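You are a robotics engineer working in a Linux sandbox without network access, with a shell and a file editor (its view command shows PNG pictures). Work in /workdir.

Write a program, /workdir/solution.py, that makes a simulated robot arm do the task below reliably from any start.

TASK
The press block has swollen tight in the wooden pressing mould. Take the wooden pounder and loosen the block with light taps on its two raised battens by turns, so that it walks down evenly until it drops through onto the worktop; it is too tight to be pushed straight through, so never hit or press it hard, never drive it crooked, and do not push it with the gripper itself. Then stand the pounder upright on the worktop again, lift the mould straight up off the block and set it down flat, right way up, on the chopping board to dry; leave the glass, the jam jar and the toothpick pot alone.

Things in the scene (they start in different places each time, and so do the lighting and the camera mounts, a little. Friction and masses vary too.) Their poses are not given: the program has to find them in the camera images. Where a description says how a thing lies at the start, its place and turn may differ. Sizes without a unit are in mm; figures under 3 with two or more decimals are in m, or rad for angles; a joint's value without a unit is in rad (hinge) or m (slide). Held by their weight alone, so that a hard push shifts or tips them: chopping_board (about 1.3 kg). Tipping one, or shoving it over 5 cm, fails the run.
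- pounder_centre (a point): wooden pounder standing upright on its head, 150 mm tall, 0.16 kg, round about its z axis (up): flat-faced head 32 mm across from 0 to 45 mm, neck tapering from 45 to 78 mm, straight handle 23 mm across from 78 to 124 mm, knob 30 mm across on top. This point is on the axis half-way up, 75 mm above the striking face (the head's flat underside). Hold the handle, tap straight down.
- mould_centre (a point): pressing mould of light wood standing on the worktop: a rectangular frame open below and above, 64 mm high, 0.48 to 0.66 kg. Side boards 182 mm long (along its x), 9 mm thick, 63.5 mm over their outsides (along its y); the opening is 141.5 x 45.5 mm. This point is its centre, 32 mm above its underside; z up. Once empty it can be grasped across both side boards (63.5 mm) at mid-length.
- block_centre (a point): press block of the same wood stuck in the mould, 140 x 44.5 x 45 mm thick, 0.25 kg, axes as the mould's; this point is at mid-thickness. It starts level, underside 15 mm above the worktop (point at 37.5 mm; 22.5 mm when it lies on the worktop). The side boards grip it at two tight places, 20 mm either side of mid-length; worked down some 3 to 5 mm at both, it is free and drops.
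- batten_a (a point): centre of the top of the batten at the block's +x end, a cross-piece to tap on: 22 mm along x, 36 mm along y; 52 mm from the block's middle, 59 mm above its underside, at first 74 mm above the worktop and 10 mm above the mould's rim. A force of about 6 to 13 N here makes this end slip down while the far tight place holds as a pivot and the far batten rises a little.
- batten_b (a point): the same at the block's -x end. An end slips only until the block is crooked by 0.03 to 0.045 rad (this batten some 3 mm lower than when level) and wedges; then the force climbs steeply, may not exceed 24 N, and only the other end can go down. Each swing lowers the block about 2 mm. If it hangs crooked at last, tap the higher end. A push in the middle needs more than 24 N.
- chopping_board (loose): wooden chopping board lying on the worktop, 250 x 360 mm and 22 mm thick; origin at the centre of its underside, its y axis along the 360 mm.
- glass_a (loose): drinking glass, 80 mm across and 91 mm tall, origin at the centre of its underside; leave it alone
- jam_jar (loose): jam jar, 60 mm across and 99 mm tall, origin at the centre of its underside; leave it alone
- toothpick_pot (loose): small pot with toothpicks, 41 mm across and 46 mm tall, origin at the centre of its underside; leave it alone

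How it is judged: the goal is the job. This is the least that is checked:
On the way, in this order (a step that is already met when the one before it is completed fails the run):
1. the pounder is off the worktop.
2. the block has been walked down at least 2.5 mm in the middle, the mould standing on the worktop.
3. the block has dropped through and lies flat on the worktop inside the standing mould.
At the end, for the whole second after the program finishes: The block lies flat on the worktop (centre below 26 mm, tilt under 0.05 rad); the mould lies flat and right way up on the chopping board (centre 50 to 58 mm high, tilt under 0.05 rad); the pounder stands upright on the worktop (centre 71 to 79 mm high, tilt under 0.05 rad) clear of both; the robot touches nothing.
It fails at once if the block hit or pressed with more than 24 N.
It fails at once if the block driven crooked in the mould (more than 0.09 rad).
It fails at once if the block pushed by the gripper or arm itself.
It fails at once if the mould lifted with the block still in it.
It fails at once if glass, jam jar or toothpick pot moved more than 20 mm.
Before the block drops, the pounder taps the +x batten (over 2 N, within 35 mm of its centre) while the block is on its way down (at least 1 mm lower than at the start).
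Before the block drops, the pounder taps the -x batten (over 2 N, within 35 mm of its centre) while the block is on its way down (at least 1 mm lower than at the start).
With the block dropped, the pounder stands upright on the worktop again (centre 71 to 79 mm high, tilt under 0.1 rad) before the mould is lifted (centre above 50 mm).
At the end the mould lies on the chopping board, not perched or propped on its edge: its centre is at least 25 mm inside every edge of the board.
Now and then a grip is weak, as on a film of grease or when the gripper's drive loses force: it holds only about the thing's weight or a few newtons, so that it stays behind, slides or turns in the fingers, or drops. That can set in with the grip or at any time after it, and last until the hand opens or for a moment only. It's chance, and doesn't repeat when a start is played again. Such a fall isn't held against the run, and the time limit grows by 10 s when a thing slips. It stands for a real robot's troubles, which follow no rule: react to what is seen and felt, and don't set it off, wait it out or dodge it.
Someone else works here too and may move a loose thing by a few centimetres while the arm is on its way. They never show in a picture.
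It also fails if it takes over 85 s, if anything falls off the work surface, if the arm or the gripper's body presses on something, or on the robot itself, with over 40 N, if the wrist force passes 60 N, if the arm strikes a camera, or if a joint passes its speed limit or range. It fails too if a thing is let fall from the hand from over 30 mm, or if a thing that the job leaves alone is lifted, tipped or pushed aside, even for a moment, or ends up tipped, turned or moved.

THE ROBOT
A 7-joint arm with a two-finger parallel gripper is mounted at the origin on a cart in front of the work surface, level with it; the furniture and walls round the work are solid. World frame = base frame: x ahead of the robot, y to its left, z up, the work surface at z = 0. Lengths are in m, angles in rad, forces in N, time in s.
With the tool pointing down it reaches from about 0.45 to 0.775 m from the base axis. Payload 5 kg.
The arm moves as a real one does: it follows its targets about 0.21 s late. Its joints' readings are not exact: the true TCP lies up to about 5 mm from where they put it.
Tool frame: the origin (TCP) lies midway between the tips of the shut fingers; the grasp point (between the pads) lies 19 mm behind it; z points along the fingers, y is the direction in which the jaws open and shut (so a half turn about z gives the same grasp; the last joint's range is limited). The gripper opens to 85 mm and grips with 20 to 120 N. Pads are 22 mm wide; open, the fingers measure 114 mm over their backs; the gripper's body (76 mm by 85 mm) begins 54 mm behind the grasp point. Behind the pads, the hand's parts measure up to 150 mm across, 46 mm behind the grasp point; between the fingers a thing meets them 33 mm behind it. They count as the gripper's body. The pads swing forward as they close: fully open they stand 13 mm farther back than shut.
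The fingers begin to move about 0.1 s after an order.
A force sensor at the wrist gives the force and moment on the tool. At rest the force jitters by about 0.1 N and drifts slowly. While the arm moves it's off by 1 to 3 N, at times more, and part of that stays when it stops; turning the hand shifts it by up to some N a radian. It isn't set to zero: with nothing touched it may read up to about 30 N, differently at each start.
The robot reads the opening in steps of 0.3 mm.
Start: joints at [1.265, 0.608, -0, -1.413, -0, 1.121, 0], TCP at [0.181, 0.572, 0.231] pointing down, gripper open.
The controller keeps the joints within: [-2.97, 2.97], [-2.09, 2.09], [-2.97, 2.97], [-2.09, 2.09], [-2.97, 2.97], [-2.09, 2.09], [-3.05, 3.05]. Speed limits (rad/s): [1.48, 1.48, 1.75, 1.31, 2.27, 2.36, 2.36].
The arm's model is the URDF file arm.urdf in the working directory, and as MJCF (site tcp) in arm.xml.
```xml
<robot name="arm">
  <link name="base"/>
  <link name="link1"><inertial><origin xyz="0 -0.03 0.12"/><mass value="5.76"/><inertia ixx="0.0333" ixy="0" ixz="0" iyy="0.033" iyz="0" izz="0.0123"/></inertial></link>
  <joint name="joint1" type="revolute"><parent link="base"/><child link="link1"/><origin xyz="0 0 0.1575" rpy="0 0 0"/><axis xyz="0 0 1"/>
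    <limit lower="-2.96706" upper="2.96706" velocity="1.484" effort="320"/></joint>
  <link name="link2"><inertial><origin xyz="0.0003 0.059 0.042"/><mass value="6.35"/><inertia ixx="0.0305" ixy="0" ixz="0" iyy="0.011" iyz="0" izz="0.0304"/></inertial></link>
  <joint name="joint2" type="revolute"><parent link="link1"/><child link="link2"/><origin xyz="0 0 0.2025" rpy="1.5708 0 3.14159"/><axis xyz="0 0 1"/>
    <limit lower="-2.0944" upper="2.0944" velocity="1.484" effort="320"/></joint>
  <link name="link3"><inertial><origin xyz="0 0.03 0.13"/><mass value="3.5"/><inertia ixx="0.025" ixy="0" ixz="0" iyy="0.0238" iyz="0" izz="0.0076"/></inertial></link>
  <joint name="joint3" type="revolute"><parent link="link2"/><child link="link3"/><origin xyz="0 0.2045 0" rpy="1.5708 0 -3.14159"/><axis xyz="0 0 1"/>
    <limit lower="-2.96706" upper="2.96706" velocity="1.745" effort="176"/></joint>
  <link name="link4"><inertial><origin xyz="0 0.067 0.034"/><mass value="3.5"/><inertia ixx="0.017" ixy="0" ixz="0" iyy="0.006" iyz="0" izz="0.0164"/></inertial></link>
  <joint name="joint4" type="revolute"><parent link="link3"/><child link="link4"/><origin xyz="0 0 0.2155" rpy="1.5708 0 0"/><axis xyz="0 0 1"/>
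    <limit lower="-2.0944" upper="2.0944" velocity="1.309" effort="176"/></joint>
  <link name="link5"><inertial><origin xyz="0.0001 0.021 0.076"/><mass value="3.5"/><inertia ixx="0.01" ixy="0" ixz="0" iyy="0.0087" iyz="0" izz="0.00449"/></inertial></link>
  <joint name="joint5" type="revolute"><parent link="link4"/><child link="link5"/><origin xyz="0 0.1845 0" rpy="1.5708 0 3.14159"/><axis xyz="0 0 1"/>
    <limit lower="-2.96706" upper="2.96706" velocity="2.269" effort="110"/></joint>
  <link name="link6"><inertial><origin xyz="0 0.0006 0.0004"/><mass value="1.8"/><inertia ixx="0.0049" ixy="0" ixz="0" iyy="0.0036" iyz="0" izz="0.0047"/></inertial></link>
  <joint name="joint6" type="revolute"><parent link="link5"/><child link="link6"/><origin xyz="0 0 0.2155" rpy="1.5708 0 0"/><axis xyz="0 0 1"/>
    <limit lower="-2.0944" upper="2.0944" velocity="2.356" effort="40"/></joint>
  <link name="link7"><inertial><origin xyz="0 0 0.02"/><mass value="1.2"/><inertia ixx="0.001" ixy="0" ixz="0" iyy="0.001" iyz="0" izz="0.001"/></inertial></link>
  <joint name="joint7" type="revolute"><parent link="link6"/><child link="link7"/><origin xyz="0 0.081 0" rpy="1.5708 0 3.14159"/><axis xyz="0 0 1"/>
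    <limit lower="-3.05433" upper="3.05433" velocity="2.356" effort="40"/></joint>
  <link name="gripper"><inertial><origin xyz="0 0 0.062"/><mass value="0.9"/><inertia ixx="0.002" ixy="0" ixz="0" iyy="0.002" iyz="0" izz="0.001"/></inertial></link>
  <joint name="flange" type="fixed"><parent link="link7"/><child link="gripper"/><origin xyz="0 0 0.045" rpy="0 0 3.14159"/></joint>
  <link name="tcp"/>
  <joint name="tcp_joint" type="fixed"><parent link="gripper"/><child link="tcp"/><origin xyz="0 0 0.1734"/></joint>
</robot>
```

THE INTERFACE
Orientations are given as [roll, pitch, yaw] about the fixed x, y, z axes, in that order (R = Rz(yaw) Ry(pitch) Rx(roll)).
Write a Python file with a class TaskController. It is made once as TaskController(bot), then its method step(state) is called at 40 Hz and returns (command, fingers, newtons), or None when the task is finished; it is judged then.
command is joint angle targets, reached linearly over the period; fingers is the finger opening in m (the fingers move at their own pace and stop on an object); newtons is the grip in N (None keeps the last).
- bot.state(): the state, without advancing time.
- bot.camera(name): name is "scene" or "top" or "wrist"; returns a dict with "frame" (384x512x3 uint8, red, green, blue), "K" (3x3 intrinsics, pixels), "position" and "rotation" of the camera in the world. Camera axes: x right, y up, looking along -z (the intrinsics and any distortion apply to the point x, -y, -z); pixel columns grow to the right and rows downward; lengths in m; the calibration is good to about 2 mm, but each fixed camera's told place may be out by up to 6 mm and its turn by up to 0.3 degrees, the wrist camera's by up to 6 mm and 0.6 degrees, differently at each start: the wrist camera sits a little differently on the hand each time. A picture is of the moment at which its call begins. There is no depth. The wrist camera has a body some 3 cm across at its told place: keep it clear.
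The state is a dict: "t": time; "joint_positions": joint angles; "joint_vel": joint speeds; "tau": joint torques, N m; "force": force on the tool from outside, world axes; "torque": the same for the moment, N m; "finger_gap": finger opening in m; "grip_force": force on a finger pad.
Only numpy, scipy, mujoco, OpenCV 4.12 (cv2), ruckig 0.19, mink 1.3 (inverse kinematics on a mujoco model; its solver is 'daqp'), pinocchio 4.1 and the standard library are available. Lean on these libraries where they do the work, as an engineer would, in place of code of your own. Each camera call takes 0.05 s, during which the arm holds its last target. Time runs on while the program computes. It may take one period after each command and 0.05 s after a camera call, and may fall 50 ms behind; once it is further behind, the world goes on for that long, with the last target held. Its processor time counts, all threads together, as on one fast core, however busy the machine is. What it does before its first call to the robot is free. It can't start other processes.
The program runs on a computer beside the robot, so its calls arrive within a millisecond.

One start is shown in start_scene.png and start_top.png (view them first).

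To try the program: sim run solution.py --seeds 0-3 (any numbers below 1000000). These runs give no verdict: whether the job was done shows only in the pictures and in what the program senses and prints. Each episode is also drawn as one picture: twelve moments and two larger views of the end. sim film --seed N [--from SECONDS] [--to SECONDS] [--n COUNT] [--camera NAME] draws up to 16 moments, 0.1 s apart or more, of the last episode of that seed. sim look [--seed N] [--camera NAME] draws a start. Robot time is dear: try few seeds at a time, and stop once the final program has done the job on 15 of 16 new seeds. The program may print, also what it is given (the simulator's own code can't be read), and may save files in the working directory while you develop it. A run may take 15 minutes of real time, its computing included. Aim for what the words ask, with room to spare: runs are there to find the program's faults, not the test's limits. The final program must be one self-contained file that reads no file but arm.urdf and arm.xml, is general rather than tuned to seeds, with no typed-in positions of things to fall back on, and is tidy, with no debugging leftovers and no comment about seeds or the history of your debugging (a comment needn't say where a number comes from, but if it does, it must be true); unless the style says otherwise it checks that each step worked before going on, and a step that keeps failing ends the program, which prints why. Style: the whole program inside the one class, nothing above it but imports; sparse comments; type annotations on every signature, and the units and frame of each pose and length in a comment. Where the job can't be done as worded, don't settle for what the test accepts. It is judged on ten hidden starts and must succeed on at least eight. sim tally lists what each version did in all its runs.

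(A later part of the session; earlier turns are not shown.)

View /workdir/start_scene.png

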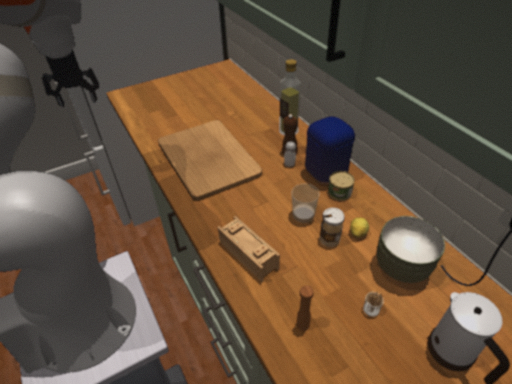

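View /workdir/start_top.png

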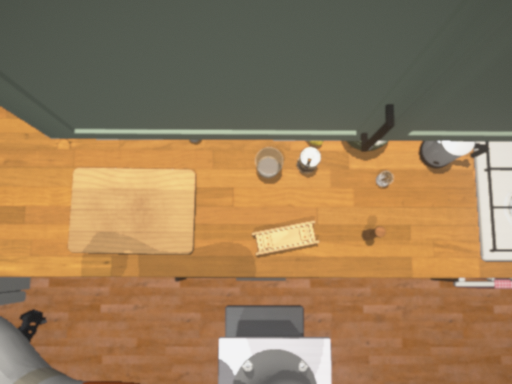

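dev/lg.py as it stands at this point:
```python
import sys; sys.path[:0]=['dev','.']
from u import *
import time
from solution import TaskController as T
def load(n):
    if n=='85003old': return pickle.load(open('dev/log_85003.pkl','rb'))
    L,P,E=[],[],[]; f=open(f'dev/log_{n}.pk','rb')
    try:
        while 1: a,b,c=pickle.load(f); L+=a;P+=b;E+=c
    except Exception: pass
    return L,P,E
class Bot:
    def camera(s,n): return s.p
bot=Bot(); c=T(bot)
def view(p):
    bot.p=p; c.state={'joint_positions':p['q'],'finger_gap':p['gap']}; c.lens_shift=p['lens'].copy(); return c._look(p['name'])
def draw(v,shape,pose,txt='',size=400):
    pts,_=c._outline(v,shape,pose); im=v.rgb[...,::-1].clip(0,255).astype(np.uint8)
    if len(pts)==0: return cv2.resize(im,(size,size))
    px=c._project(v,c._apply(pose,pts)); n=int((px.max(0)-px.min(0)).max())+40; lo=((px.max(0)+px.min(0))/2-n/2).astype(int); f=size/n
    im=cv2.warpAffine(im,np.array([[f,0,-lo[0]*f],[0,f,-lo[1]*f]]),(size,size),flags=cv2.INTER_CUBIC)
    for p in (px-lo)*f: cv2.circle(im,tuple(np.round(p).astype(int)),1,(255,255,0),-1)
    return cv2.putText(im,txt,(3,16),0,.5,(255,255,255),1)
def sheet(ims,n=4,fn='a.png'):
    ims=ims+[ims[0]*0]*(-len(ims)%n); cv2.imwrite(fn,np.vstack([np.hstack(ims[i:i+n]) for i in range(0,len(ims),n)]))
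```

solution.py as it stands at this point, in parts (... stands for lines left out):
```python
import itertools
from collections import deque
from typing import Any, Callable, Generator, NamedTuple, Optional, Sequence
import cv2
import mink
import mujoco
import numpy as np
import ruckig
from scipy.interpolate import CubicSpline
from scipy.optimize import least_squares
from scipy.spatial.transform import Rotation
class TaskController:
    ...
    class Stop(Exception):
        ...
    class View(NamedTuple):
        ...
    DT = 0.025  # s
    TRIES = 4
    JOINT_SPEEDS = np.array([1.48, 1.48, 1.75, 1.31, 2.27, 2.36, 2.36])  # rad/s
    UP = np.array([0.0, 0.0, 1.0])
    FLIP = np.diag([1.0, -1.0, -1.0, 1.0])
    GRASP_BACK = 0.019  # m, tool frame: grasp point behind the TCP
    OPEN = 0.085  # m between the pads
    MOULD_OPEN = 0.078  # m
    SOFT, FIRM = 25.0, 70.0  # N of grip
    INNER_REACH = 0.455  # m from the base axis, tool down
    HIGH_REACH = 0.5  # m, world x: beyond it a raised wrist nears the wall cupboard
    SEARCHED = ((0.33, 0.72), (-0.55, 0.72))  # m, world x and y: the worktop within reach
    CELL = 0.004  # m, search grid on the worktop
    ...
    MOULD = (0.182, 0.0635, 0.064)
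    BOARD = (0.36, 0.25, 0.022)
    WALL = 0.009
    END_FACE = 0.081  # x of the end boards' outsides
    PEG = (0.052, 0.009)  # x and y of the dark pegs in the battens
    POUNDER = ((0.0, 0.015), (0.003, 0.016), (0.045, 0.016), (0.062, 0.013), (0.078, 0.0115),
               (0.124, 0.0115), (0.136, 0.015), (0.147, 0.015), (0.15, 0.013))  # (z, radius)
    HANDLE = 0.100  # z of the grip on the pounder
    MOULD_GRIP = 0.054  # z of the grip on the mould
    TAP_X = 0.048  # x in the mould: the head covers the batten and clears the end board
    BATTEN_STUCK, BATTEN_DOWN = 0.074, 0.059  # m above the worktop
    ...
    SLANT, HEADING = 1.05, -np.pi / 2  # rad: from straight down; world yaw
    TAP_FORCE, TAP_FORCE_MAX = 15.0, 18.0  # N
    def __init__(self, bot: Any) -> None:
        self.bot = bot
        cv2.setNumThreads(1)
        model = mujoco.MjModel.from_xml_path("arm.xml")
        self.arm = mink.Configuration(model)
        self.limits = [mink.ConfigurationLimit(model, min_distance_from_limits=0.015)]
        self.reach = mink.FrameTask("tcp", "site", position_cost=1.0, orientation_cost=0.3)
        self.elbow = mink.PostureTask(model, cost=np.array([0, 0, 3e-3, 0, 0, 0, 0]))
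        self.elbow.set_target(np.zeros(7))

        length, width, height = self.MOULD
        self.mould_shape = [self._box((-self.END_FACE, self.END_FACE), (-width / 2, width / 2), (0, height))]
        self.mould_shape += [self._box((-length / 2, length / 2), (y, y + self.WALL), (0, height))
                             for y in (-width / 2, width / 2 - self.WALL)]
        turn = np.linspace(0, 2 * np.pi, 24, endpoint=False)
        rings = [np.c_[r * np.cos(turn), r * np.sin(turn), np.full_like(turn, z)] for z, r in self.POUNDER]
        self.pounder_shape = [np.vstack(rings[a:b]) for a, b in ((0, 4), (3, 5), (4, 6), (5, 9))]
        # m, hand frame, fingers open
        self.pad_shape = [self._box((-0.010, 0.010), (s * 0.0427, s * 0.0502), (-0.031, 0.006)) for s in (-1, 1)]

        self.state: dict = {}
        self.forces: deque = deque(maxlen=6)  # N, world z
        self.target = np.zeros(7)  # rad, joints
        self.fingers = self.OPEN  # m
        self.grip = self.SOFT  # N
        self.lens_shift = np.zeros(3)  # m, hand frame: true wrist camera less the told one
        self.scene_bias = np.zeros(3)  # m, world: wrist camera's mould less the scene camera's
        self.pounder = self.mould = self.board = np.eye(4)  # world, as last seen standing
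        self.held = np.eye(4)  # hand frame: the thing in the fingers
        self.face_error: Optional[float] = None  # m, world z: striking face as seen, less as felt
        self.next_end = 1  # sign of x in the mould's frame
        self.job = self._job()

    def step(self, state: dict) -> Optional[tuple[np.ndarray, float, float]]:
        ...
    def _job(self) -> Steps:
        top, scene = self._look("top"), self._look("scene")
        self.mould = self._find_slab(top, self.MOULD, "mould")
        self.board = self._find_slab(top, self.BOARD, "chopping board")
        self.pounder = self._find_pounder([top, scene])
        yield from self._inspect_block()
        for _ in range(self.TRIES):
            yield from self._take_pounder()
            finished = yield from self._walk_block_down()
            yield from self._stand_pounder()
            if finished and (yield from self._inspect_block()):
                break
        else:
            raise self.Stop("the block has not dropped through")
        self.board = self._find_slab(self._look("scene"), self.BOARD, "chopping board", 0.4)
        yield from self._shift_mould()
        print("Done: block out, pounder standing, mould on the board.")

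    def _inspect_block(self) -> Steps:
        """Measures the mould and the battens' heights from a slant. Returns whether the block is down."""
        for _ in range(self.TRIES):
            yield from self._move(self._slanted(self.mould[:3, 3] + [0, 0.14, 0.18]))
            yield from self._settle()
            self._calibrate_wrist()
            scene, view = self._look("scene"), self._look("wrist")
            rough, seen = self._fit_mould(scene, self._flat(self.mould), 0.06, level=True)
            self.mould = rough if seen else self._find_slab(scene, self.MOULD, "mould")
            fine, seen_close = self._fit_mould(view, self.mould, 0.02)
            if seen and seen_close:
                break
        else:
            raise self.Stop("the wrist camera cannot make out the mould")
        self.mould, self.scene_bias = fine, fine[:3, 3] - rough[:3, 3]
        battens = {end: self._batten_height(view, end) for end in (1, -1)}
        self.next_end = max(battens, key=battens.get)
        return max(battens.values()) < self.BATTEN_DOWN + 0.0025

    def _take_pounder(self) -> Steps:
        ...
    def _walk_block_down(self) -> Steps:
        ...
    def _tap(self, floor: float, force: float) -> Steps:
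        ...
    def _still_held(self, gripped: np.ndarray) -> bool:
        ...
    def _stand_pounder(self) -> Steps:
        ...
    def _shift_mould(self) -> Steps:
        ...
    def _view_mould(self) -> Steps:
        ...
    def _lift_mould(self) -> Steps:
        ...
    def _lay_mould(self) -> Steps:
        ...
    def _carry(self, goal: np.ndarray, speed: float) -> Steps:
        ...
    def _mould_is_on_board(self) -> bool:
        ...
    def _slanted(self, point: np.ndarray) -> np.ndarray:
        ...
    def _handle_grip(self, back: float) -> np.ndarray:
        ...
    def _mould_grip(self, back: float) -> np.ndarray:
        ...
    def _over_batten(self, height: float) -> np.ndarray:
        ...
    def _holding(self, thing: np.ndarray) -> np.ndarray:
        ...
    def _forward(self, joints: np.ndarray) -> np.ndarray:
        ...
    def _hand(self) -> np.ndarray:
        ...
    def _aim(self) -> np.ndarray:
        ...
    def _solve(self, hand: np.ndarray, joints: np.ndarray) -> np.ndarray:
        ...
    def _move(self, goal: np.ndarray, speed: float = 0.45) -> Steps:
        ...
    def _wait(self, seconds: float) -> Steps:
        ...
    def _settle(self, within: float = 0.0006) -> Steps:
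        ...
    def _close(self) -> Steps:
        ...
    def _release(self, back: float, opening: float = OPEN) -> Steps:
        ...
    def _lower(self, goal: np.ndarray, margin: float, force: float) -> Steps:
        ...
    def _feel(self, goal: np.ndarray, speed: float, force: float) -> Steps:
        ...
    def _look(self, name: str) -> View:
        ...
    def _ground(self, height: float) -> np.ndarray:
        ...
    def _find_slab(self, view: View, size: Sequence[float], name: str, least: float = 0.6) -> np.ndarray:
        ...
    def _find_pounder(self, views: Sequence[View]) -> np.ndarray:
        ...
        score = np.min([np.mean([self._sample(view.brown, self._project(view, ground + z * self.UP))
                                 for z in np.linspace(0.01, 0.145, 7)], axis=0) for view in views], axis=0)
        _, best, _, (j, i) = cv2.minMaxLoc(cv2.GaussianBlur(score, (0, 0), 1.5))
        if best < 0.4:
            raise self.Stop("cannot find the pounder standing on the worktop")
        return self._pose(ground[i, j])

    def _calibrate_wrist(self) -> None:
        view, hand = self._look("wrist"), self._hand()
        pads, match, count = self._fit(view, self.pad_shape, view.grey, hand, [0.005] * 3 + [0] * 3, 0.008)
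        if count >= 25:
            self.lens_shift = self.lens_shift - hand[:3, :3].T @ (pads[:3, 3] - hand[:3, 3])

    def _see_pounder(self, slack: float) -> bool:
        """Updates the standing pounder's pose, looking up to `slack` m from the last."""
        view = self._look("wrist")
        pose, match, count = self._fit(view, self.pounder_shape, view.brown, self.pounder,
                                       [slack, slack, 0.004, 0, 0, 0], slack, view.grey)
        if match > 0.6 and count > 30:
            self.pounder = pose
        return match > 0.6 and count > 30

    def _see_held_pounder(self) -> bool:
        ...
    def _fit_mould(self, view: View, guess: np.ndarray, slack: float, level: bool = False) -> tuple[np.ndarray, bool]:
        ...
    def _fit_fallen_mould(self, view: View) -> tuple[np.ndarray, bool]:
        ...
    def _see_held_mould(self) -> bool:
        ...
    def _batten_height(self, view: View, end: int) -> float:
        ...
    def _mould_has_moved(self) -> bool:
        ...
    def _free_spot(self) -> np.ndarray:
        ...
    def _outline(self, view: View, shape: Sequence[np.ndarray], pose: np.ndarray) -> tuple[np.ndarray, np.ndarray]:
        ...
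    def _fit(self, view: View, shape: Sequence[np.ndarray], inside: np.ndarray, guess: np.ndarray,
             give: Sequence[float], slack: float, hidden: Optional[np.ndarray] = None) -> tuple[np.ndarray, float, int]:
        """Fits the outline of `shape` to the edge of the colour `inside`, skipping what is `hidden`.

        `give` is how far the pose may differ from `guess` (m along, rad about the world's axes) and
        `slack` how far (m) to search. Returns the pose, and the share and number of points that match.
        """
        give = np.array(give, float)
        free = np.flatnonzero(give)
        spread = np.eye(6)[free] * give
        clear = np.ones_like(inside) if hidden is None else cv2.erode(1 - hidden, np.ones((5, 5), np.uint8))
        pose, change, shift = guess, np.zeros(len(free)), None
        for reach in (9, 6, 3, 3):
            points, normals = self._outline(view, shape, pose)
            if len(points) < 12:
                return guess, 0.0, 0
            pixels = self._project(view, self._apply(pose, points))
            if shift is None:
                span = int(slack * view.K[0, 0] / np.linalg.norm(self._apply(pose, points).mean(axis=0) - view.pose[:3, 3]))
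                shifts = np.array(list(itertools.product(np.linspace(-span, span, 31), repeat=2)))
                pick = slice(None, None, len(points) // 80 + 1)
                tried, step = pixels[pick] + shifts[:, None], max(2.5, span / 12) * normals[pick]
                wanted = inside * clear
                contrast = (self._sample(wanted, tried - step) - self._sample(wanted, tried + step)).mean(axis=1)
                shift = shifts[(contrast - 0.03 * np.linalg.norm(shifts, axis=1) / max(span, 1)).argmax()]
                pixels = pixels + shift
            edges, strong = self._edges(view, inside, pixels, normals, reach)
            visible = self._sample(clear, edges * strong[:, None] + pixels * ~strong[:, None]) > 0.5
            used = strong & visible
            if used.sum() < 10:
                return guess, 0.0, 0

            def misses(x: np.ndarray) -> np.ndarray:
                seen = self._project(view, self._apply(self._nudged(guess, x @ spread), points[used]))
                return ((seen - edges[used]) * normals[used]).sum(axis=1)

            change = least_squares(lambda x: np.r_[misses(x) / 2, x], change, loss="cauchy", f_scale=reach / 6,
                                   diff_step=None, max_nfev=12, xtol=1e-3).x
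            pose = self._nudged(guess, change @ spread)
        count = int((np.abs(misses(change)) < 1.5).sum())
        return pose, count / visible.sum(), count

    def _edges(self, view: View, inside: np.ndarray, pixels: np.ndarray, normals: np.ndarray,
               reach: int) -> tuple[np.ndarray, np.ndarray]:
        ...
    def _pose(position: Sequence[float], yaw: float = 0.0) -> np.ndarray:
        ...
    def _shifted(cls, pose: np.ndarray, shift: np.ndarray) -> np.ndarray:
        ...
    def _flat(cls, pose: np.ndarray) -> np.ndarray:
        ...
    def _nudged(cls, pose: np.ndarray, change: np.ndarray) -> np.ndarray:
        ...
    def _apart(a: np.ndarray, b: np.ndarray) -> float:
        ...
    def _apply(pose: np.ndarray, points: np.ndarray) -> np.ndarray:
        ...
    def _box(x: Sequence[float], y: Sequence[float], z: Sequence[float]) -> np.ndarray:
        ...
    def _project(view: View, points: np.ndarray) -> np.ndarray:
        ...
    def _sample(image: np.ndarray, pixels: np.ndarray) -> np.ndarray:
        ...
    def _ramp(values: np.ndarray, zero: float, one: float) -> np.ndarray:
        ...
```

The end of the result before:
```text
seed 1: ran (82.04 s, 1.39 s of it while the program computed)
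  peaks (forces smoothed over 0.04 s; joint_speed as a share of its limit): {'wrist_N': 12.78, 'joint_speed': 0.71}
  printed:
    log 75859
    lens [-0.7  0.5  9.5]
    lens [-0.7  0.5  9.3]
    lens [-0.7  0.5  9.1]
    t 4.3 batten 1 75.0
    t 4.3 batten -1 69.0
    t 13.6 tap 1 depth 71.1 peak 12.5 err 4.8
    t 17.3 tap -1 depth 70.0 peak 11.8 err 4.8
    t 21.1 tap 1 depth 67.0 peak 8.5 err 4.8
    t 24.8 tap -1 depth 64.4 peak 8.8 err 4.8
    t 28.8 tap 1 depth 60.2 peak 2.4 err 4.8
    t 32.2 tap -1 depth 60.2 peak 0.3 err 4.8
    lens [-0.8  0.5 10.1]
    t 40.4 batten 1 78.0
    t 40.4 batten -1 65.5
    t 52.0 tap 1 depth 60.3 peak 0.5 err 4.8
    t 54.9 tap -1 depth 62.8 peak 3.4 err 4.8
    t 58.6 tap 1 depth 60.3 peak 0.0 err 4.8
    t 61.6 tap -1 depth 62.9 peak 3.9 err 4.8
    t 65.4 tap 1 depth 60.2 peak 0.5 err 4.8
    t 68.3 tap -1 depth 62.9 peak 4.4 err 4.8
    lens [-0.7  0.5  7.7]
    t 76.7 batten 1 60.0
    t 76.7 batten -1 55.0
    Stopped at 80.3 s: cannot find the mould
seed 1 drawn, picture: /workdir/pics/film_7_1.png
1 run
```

```bash
cd /workdir && cat > dev/show.py <<'E'
from lg import *
L,P,E=load(sys.argv[1]); t0,t1=float(sys.argv[2]),float(sys.argv[3]); only=sys.argv[4].split(',') if len(sys.argv)>4 else None
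ims=[]
for e in E:
    t,_,fn,k,(pose,m,n)=e
    if not t0<=t<=t1 or (only and not any(o in fn for o in only)): continue
    p=P[k]
    if fn=='_fit_mould' and '_inspect_block' in p['where'] and abs(pose[2,3])<1e-9: p=P[k-1]
    v=view(p); sh=c.pad_shape if 'calib' in fn else c.pounder_shape if 'pounder' in fn else c.mould_shape
    print('%.1f'%t,fn,p['name'],(pose[:3,3]*1e3).round(1),Rot.from_matrix(pose[:3,:3]).as_euler('xyz').round(3),'m %.2f n %d'%(m,n))
    ims.append(draw(v,sh,pose,'%.1f %s %.2f %d'%(t,fn,m,n)))
sheet(ims[:24])
E
python3 dev/show.py 75859 0 5; python3 - <<'E'
import sys; sys.path[:0]=['dev']
from lg import *
L,P,E=load('75859'); ims=[]
for p in [P[2],P[-3]]:
    v=view(p); r,g,b=cv2.split(v.rgb)
    ims+=[p['frame'][...,::-1]]+[np.clip(x,0,255).astype(np.uint8)[...,None].repeat(3,2) for x in (b/r*255,v.palest*255)]
sheet(ims,3,'b.png')
E
```

View /workdir/a.png

View /workdir/b.png

```text
3.4 _calibrate_wrist wrist [530.2 182.3 185.4] [ 3.139 -1.05  -1.566] m 0.39 n 69
3.4 _fit_mould wrist [533.6  29.2   0. ] [ 0.     0.    -1.301] m 0.90 n 89
3.4 _fit_mould wrist [530.8  36.7 -14.4] [ 0.     0.    -1.287] m 0.68 n 171
4.0 _calibrate_wrist wrist [533.3 169.4 179.9] [-3.142 -1.05  -1.571] m 0.39 n 70
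4.0 _fit_mould wrist [533.7  29.3   0. ] [ 0.     0.    -1.302] m 0.88 n 87
4.0 _fit_mould wrist [530.7  35.  -16.2] [ 0.     0.    -1.285] m 0.69 n 174
4.3 _calibrate_wrist wrist [533.6 169.1 179.9] [-3.142 -1.05  -1.571] m 0.40 n 71
4.3 _fit_mould wrist [533.6  29.3   0. ] [ 0.     0.    -1.302] m 0.88 n 87
4.3 _fit_mould wrist [536.5  15.5 -16. ] [ 0.     0.    -1.286] m 0.79 n 187
```

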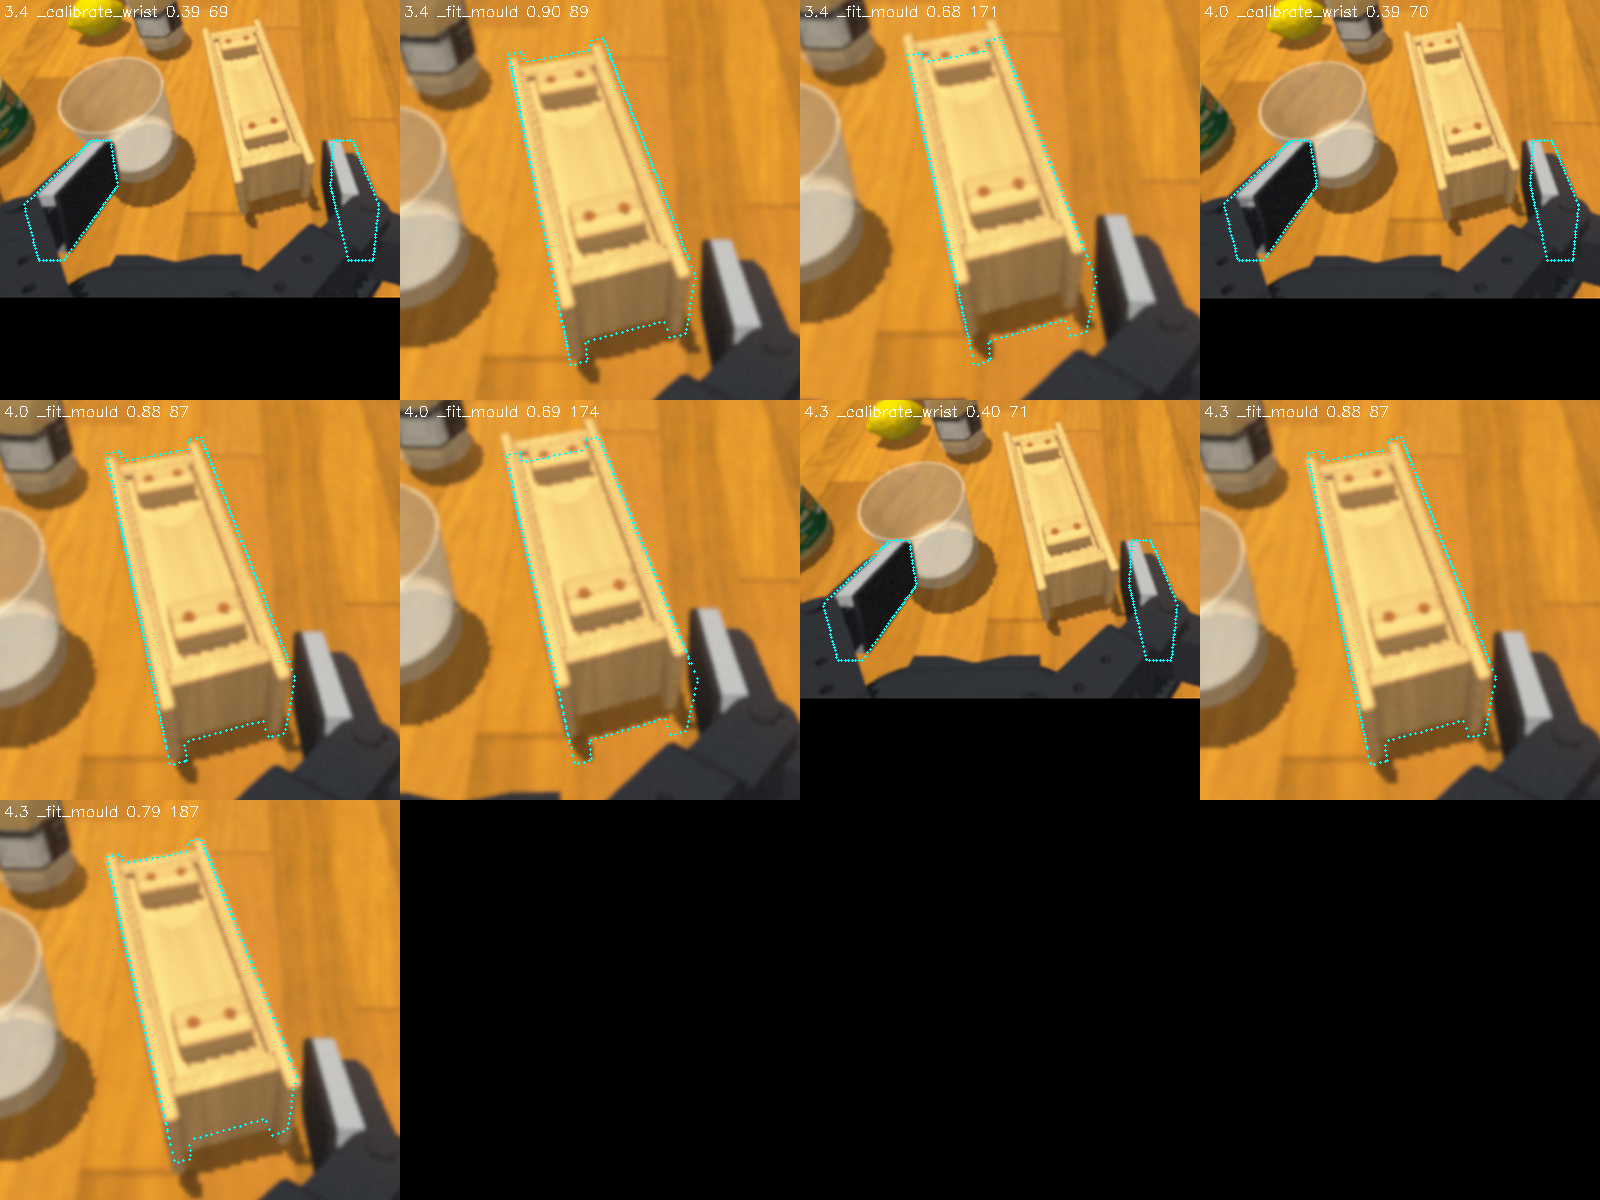

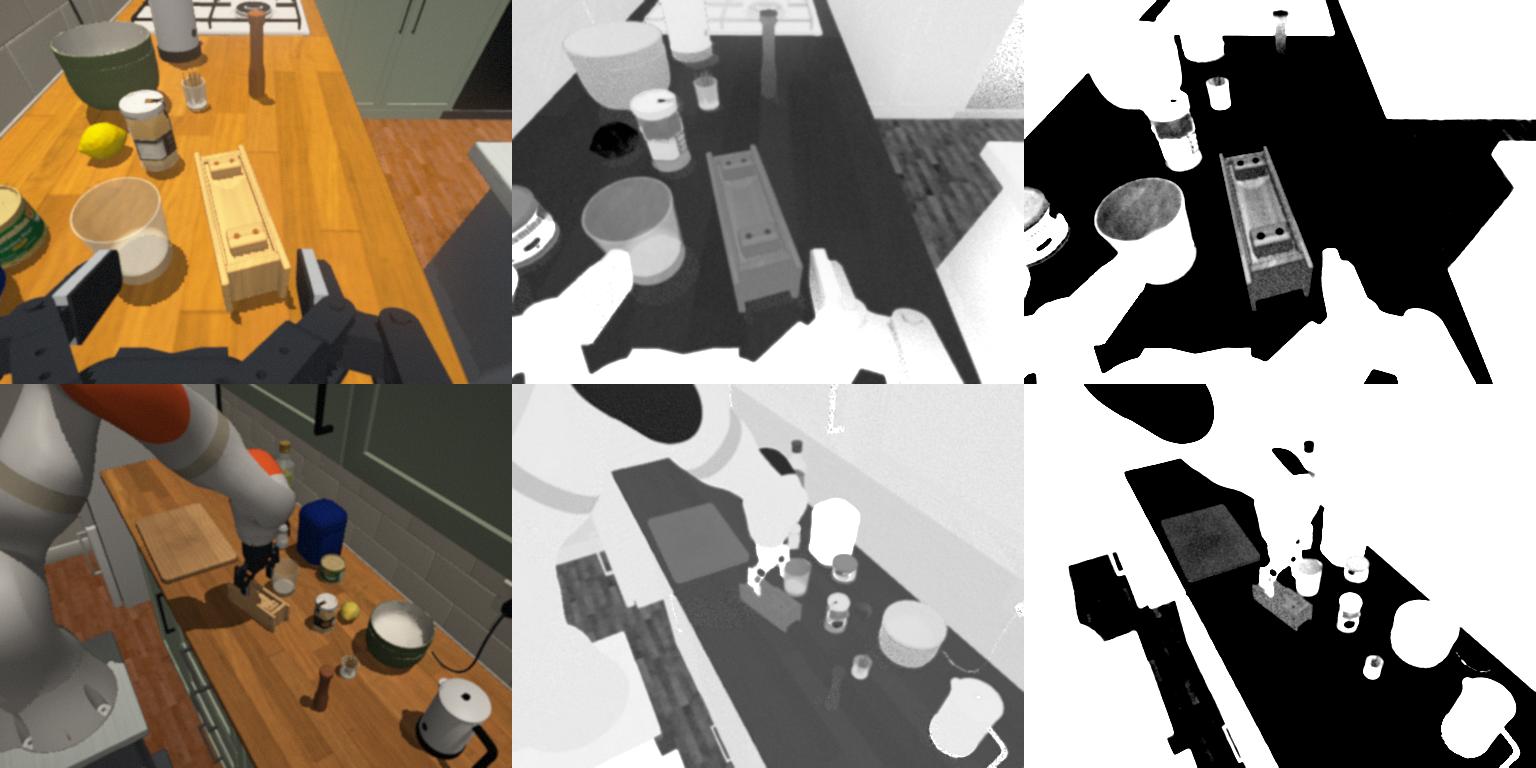

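```bash
cd /workdir && for s in $(seq 2 21); do sim look --seed $s --camera wrist; done > dev/wl.txt; python3 - <<'E'
s=open('solution.py').read()
def between(a,b,new):
    global s
    i=s.index(a); j=s.index(b,i); s=s[:i]+new+s[j:]
def rep(a,b):
    global s
    assert a in s,a
    s=s.replace(a,b)
rep("# m, hand frame, fingers open","# m, hand frame: the black faces of the open pads")
rep("self._box((-0.010, 0.010), (s * 0.0427, s * 0.0502), (-0.031, 0.006))","self._box((-0.0102, 0.0102), (s * 0.0427, s * 0.0448), (-0.031, 0.006))")
between("    def _calibrate_wrist","    def _see_pounder",'''    def _calibrate_wrist(self) -> None:
        """Finds where the wrist camera really sits from where it sees the open pads."""
        view, hand = self._look("wrist"), self._hand()
        black = self._ramp(view.rgb[..., 0], 90, 30) * view.grey
        pads, match, _ = self._fit(view, self.pad_shape, black, hand, [0.005] * 3 + [0] * 3, 0.008)
        if match > 0.5:
            self.lens_shift = self.lens_shift - hand[:3, :3].T @ (pads[:3, 3] - hand[:3, 3])

''')
rep('''change, loss="cauchy", f_scale=reach / 6,
                                   diff_step=None, max_nfev=12, xtol=1e-3).x''','''change, loss=loss, f_scale=reach / 6,
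                                   max_nfev=15, xtol=1e-3).x''')
rep("for reach in (9, 6, 3, 3):",'for reach, loss in ((9, "soft_l1"), (9, "soft_l1"), (5, "cauchy"), (3, "cauchy")):')
open('solution.py','w').write(s)
E
cat > dev/cal.py <<'E'
from lg import *
L,P,E=load('75859'); L0,P0,E0=load('85003old')
o=pickle.load(open('dev/p0_16619364.pkl','rb'))['wrist']
ps=[dict(o,name='wrist',q=L[0]['joint_positions'],gap=.085,frame=cv2.imread(l.split()[1])[...,::-1]) for l in open('dev/wl.txt')]
ps+=[p for p in P+P0 if p['name']=='wrist' and p['gap']>.084][::2]
ims=[]; of=c._fit
def fit(v,sh,*a,**k):
    r=of(v,sh,*a,**k); ims.append(cv2.resize(draw(v,sh,r[0],size=480)[130:350],None,fx=1,fy=1)); print('m %.2f %d'%r[1:],end=' '); return r
c._fit=fit
for p in ps:
    p['lens']=np.zeros(3); v=view(p); c._calibrate_wrist(); r=v.rgb[...,2]/v.rgb[...,0]
    print((c.lens_shift*1e3).round(1),'pad R',v.rgb[285:295,95:105,0].mean().round(),'board,top',np.median(r[150:250,430:500]).round(2),np.median(r[10:40,380:450]).round(2))
sheet(ims[:36])
E
python3 dev/cal.py
```

View /workdir/a.png

```text
m 0.53 77 [ 4.8 -1.1  0.4] pad R 22.0 board,top 0.47 0.23
m 0.66 100 [-0.2 -0.9  4.7] pad R 32.0 board,top 0.51 0.26
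m 0.42 62 [0. 0. 0.] pad R 29.0 board,top 0.52 0.25
m 0.63 88 [-4.2 -2.  -0.7] pad R 18.0 board,top 0.51 0.23
m 0.67 103 [ 0.4 -2.6  6.6] pad R 20.0 board,top 0.51 0.24
m 0.65 96 [0.5 1.  3.1] pad R 21.0 board,top 0.49 0.23
m 0.56 83 [1.4 1.8 2.2] pad R 21.0 board,top 0.48 0.21
m 0.21 30 [0. 0. 0.] pad R 36.0 board,top 0.51 0.24
m 0.64 91 [ 4.   3.2 -0.9] pad R 26.0 board,top 0.45 0.21
m 0.51 73 [ 5.5 -1.8 -1.4] pad R 42.0 board,top 0.5 0.25
m 0.67 103 [-2.  -0.2  6. ] pad R 27.0 board,top 0.56 0.27
m 0.43 64 [0. 0. 0.] pad R 45.0 board,top 0.52 0.26
m 0.41 61 [0. 0. 0.] pad R 28.0 board,top 0.47 0.25
m 0.27 38 [0. 0. 0.] pad R 46.0 board,top 0.51 0.24
m 0.25 37 [0. 0. 0.] pad R 42.0 board,top 0.52 0.24
m 0.58 87 [-3.6  0.7  4. ] pad R 25.0 board,top 0.47 0.22
m 0.65 100 [ 3.3 -1.4  5.7] pad R 25.0 board,top 0.45 0.22
m 0.58 84 [1.5 2.7 1.8] pad R 27.0 board,top 0.52 0.26
m 0.57 85 [-0.2 -1.   2.8] pad R 39.0 board,top 0.48 0.25
m 0.56 83 [-1.6 -0.6  2.6] pad R 24.0 board,top 0.54 0.26
m 0.46 67 [0. 0. 0.] pad R 20.0 board,top 0.39 0.9
m 0.47 69 [0. 0. 0.] pad R 20.0 board,top 0.37 0.9
m 0.46 67 [0. 0. 0.] pad R 20.0 board,top 0.37 0.9
m 0.44 64 [0. 0. 0.] pad R 21.0 board,top 0.33 0.91
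m 0.45 66 [0. 0. 0.] pad R 20.0 board,top 0.32 0.91
m 0.49 71 [0. 0. 0.] pad R 20.0 board,top 0.34 0.9
m 0.45 66 [0. 0. 0.] pad R 21.0 board,top 0.32 0.91
m 0.46 67 [0. 0. 0.] pad R 20.0 board,top 0.57 0.9
m 0.60 88 [3.1 3.5 1.9] pad R 20.0 board,top 0.2 0.19
m 0.70 104 [ 4.1 -2.5  3.2] pad R 25.0 board,top 1.03 1.0
m 0.67 101 [ 4.2 -2.5  3.7] pad R 24.0 board,top 0.35 1.0
m 0.68 102 [ 4.2 -2.5  3.7] pad R 23.0 board,top 0.35 1.0
m 0.69 103 [ 4.2 -2.5  3.7] pad R 25.0 board,top 1.03 1.0
m 0.68 102 [ 3.9 -2.6  3.6] pad R 21.0 board,top 0.35 0.47
```

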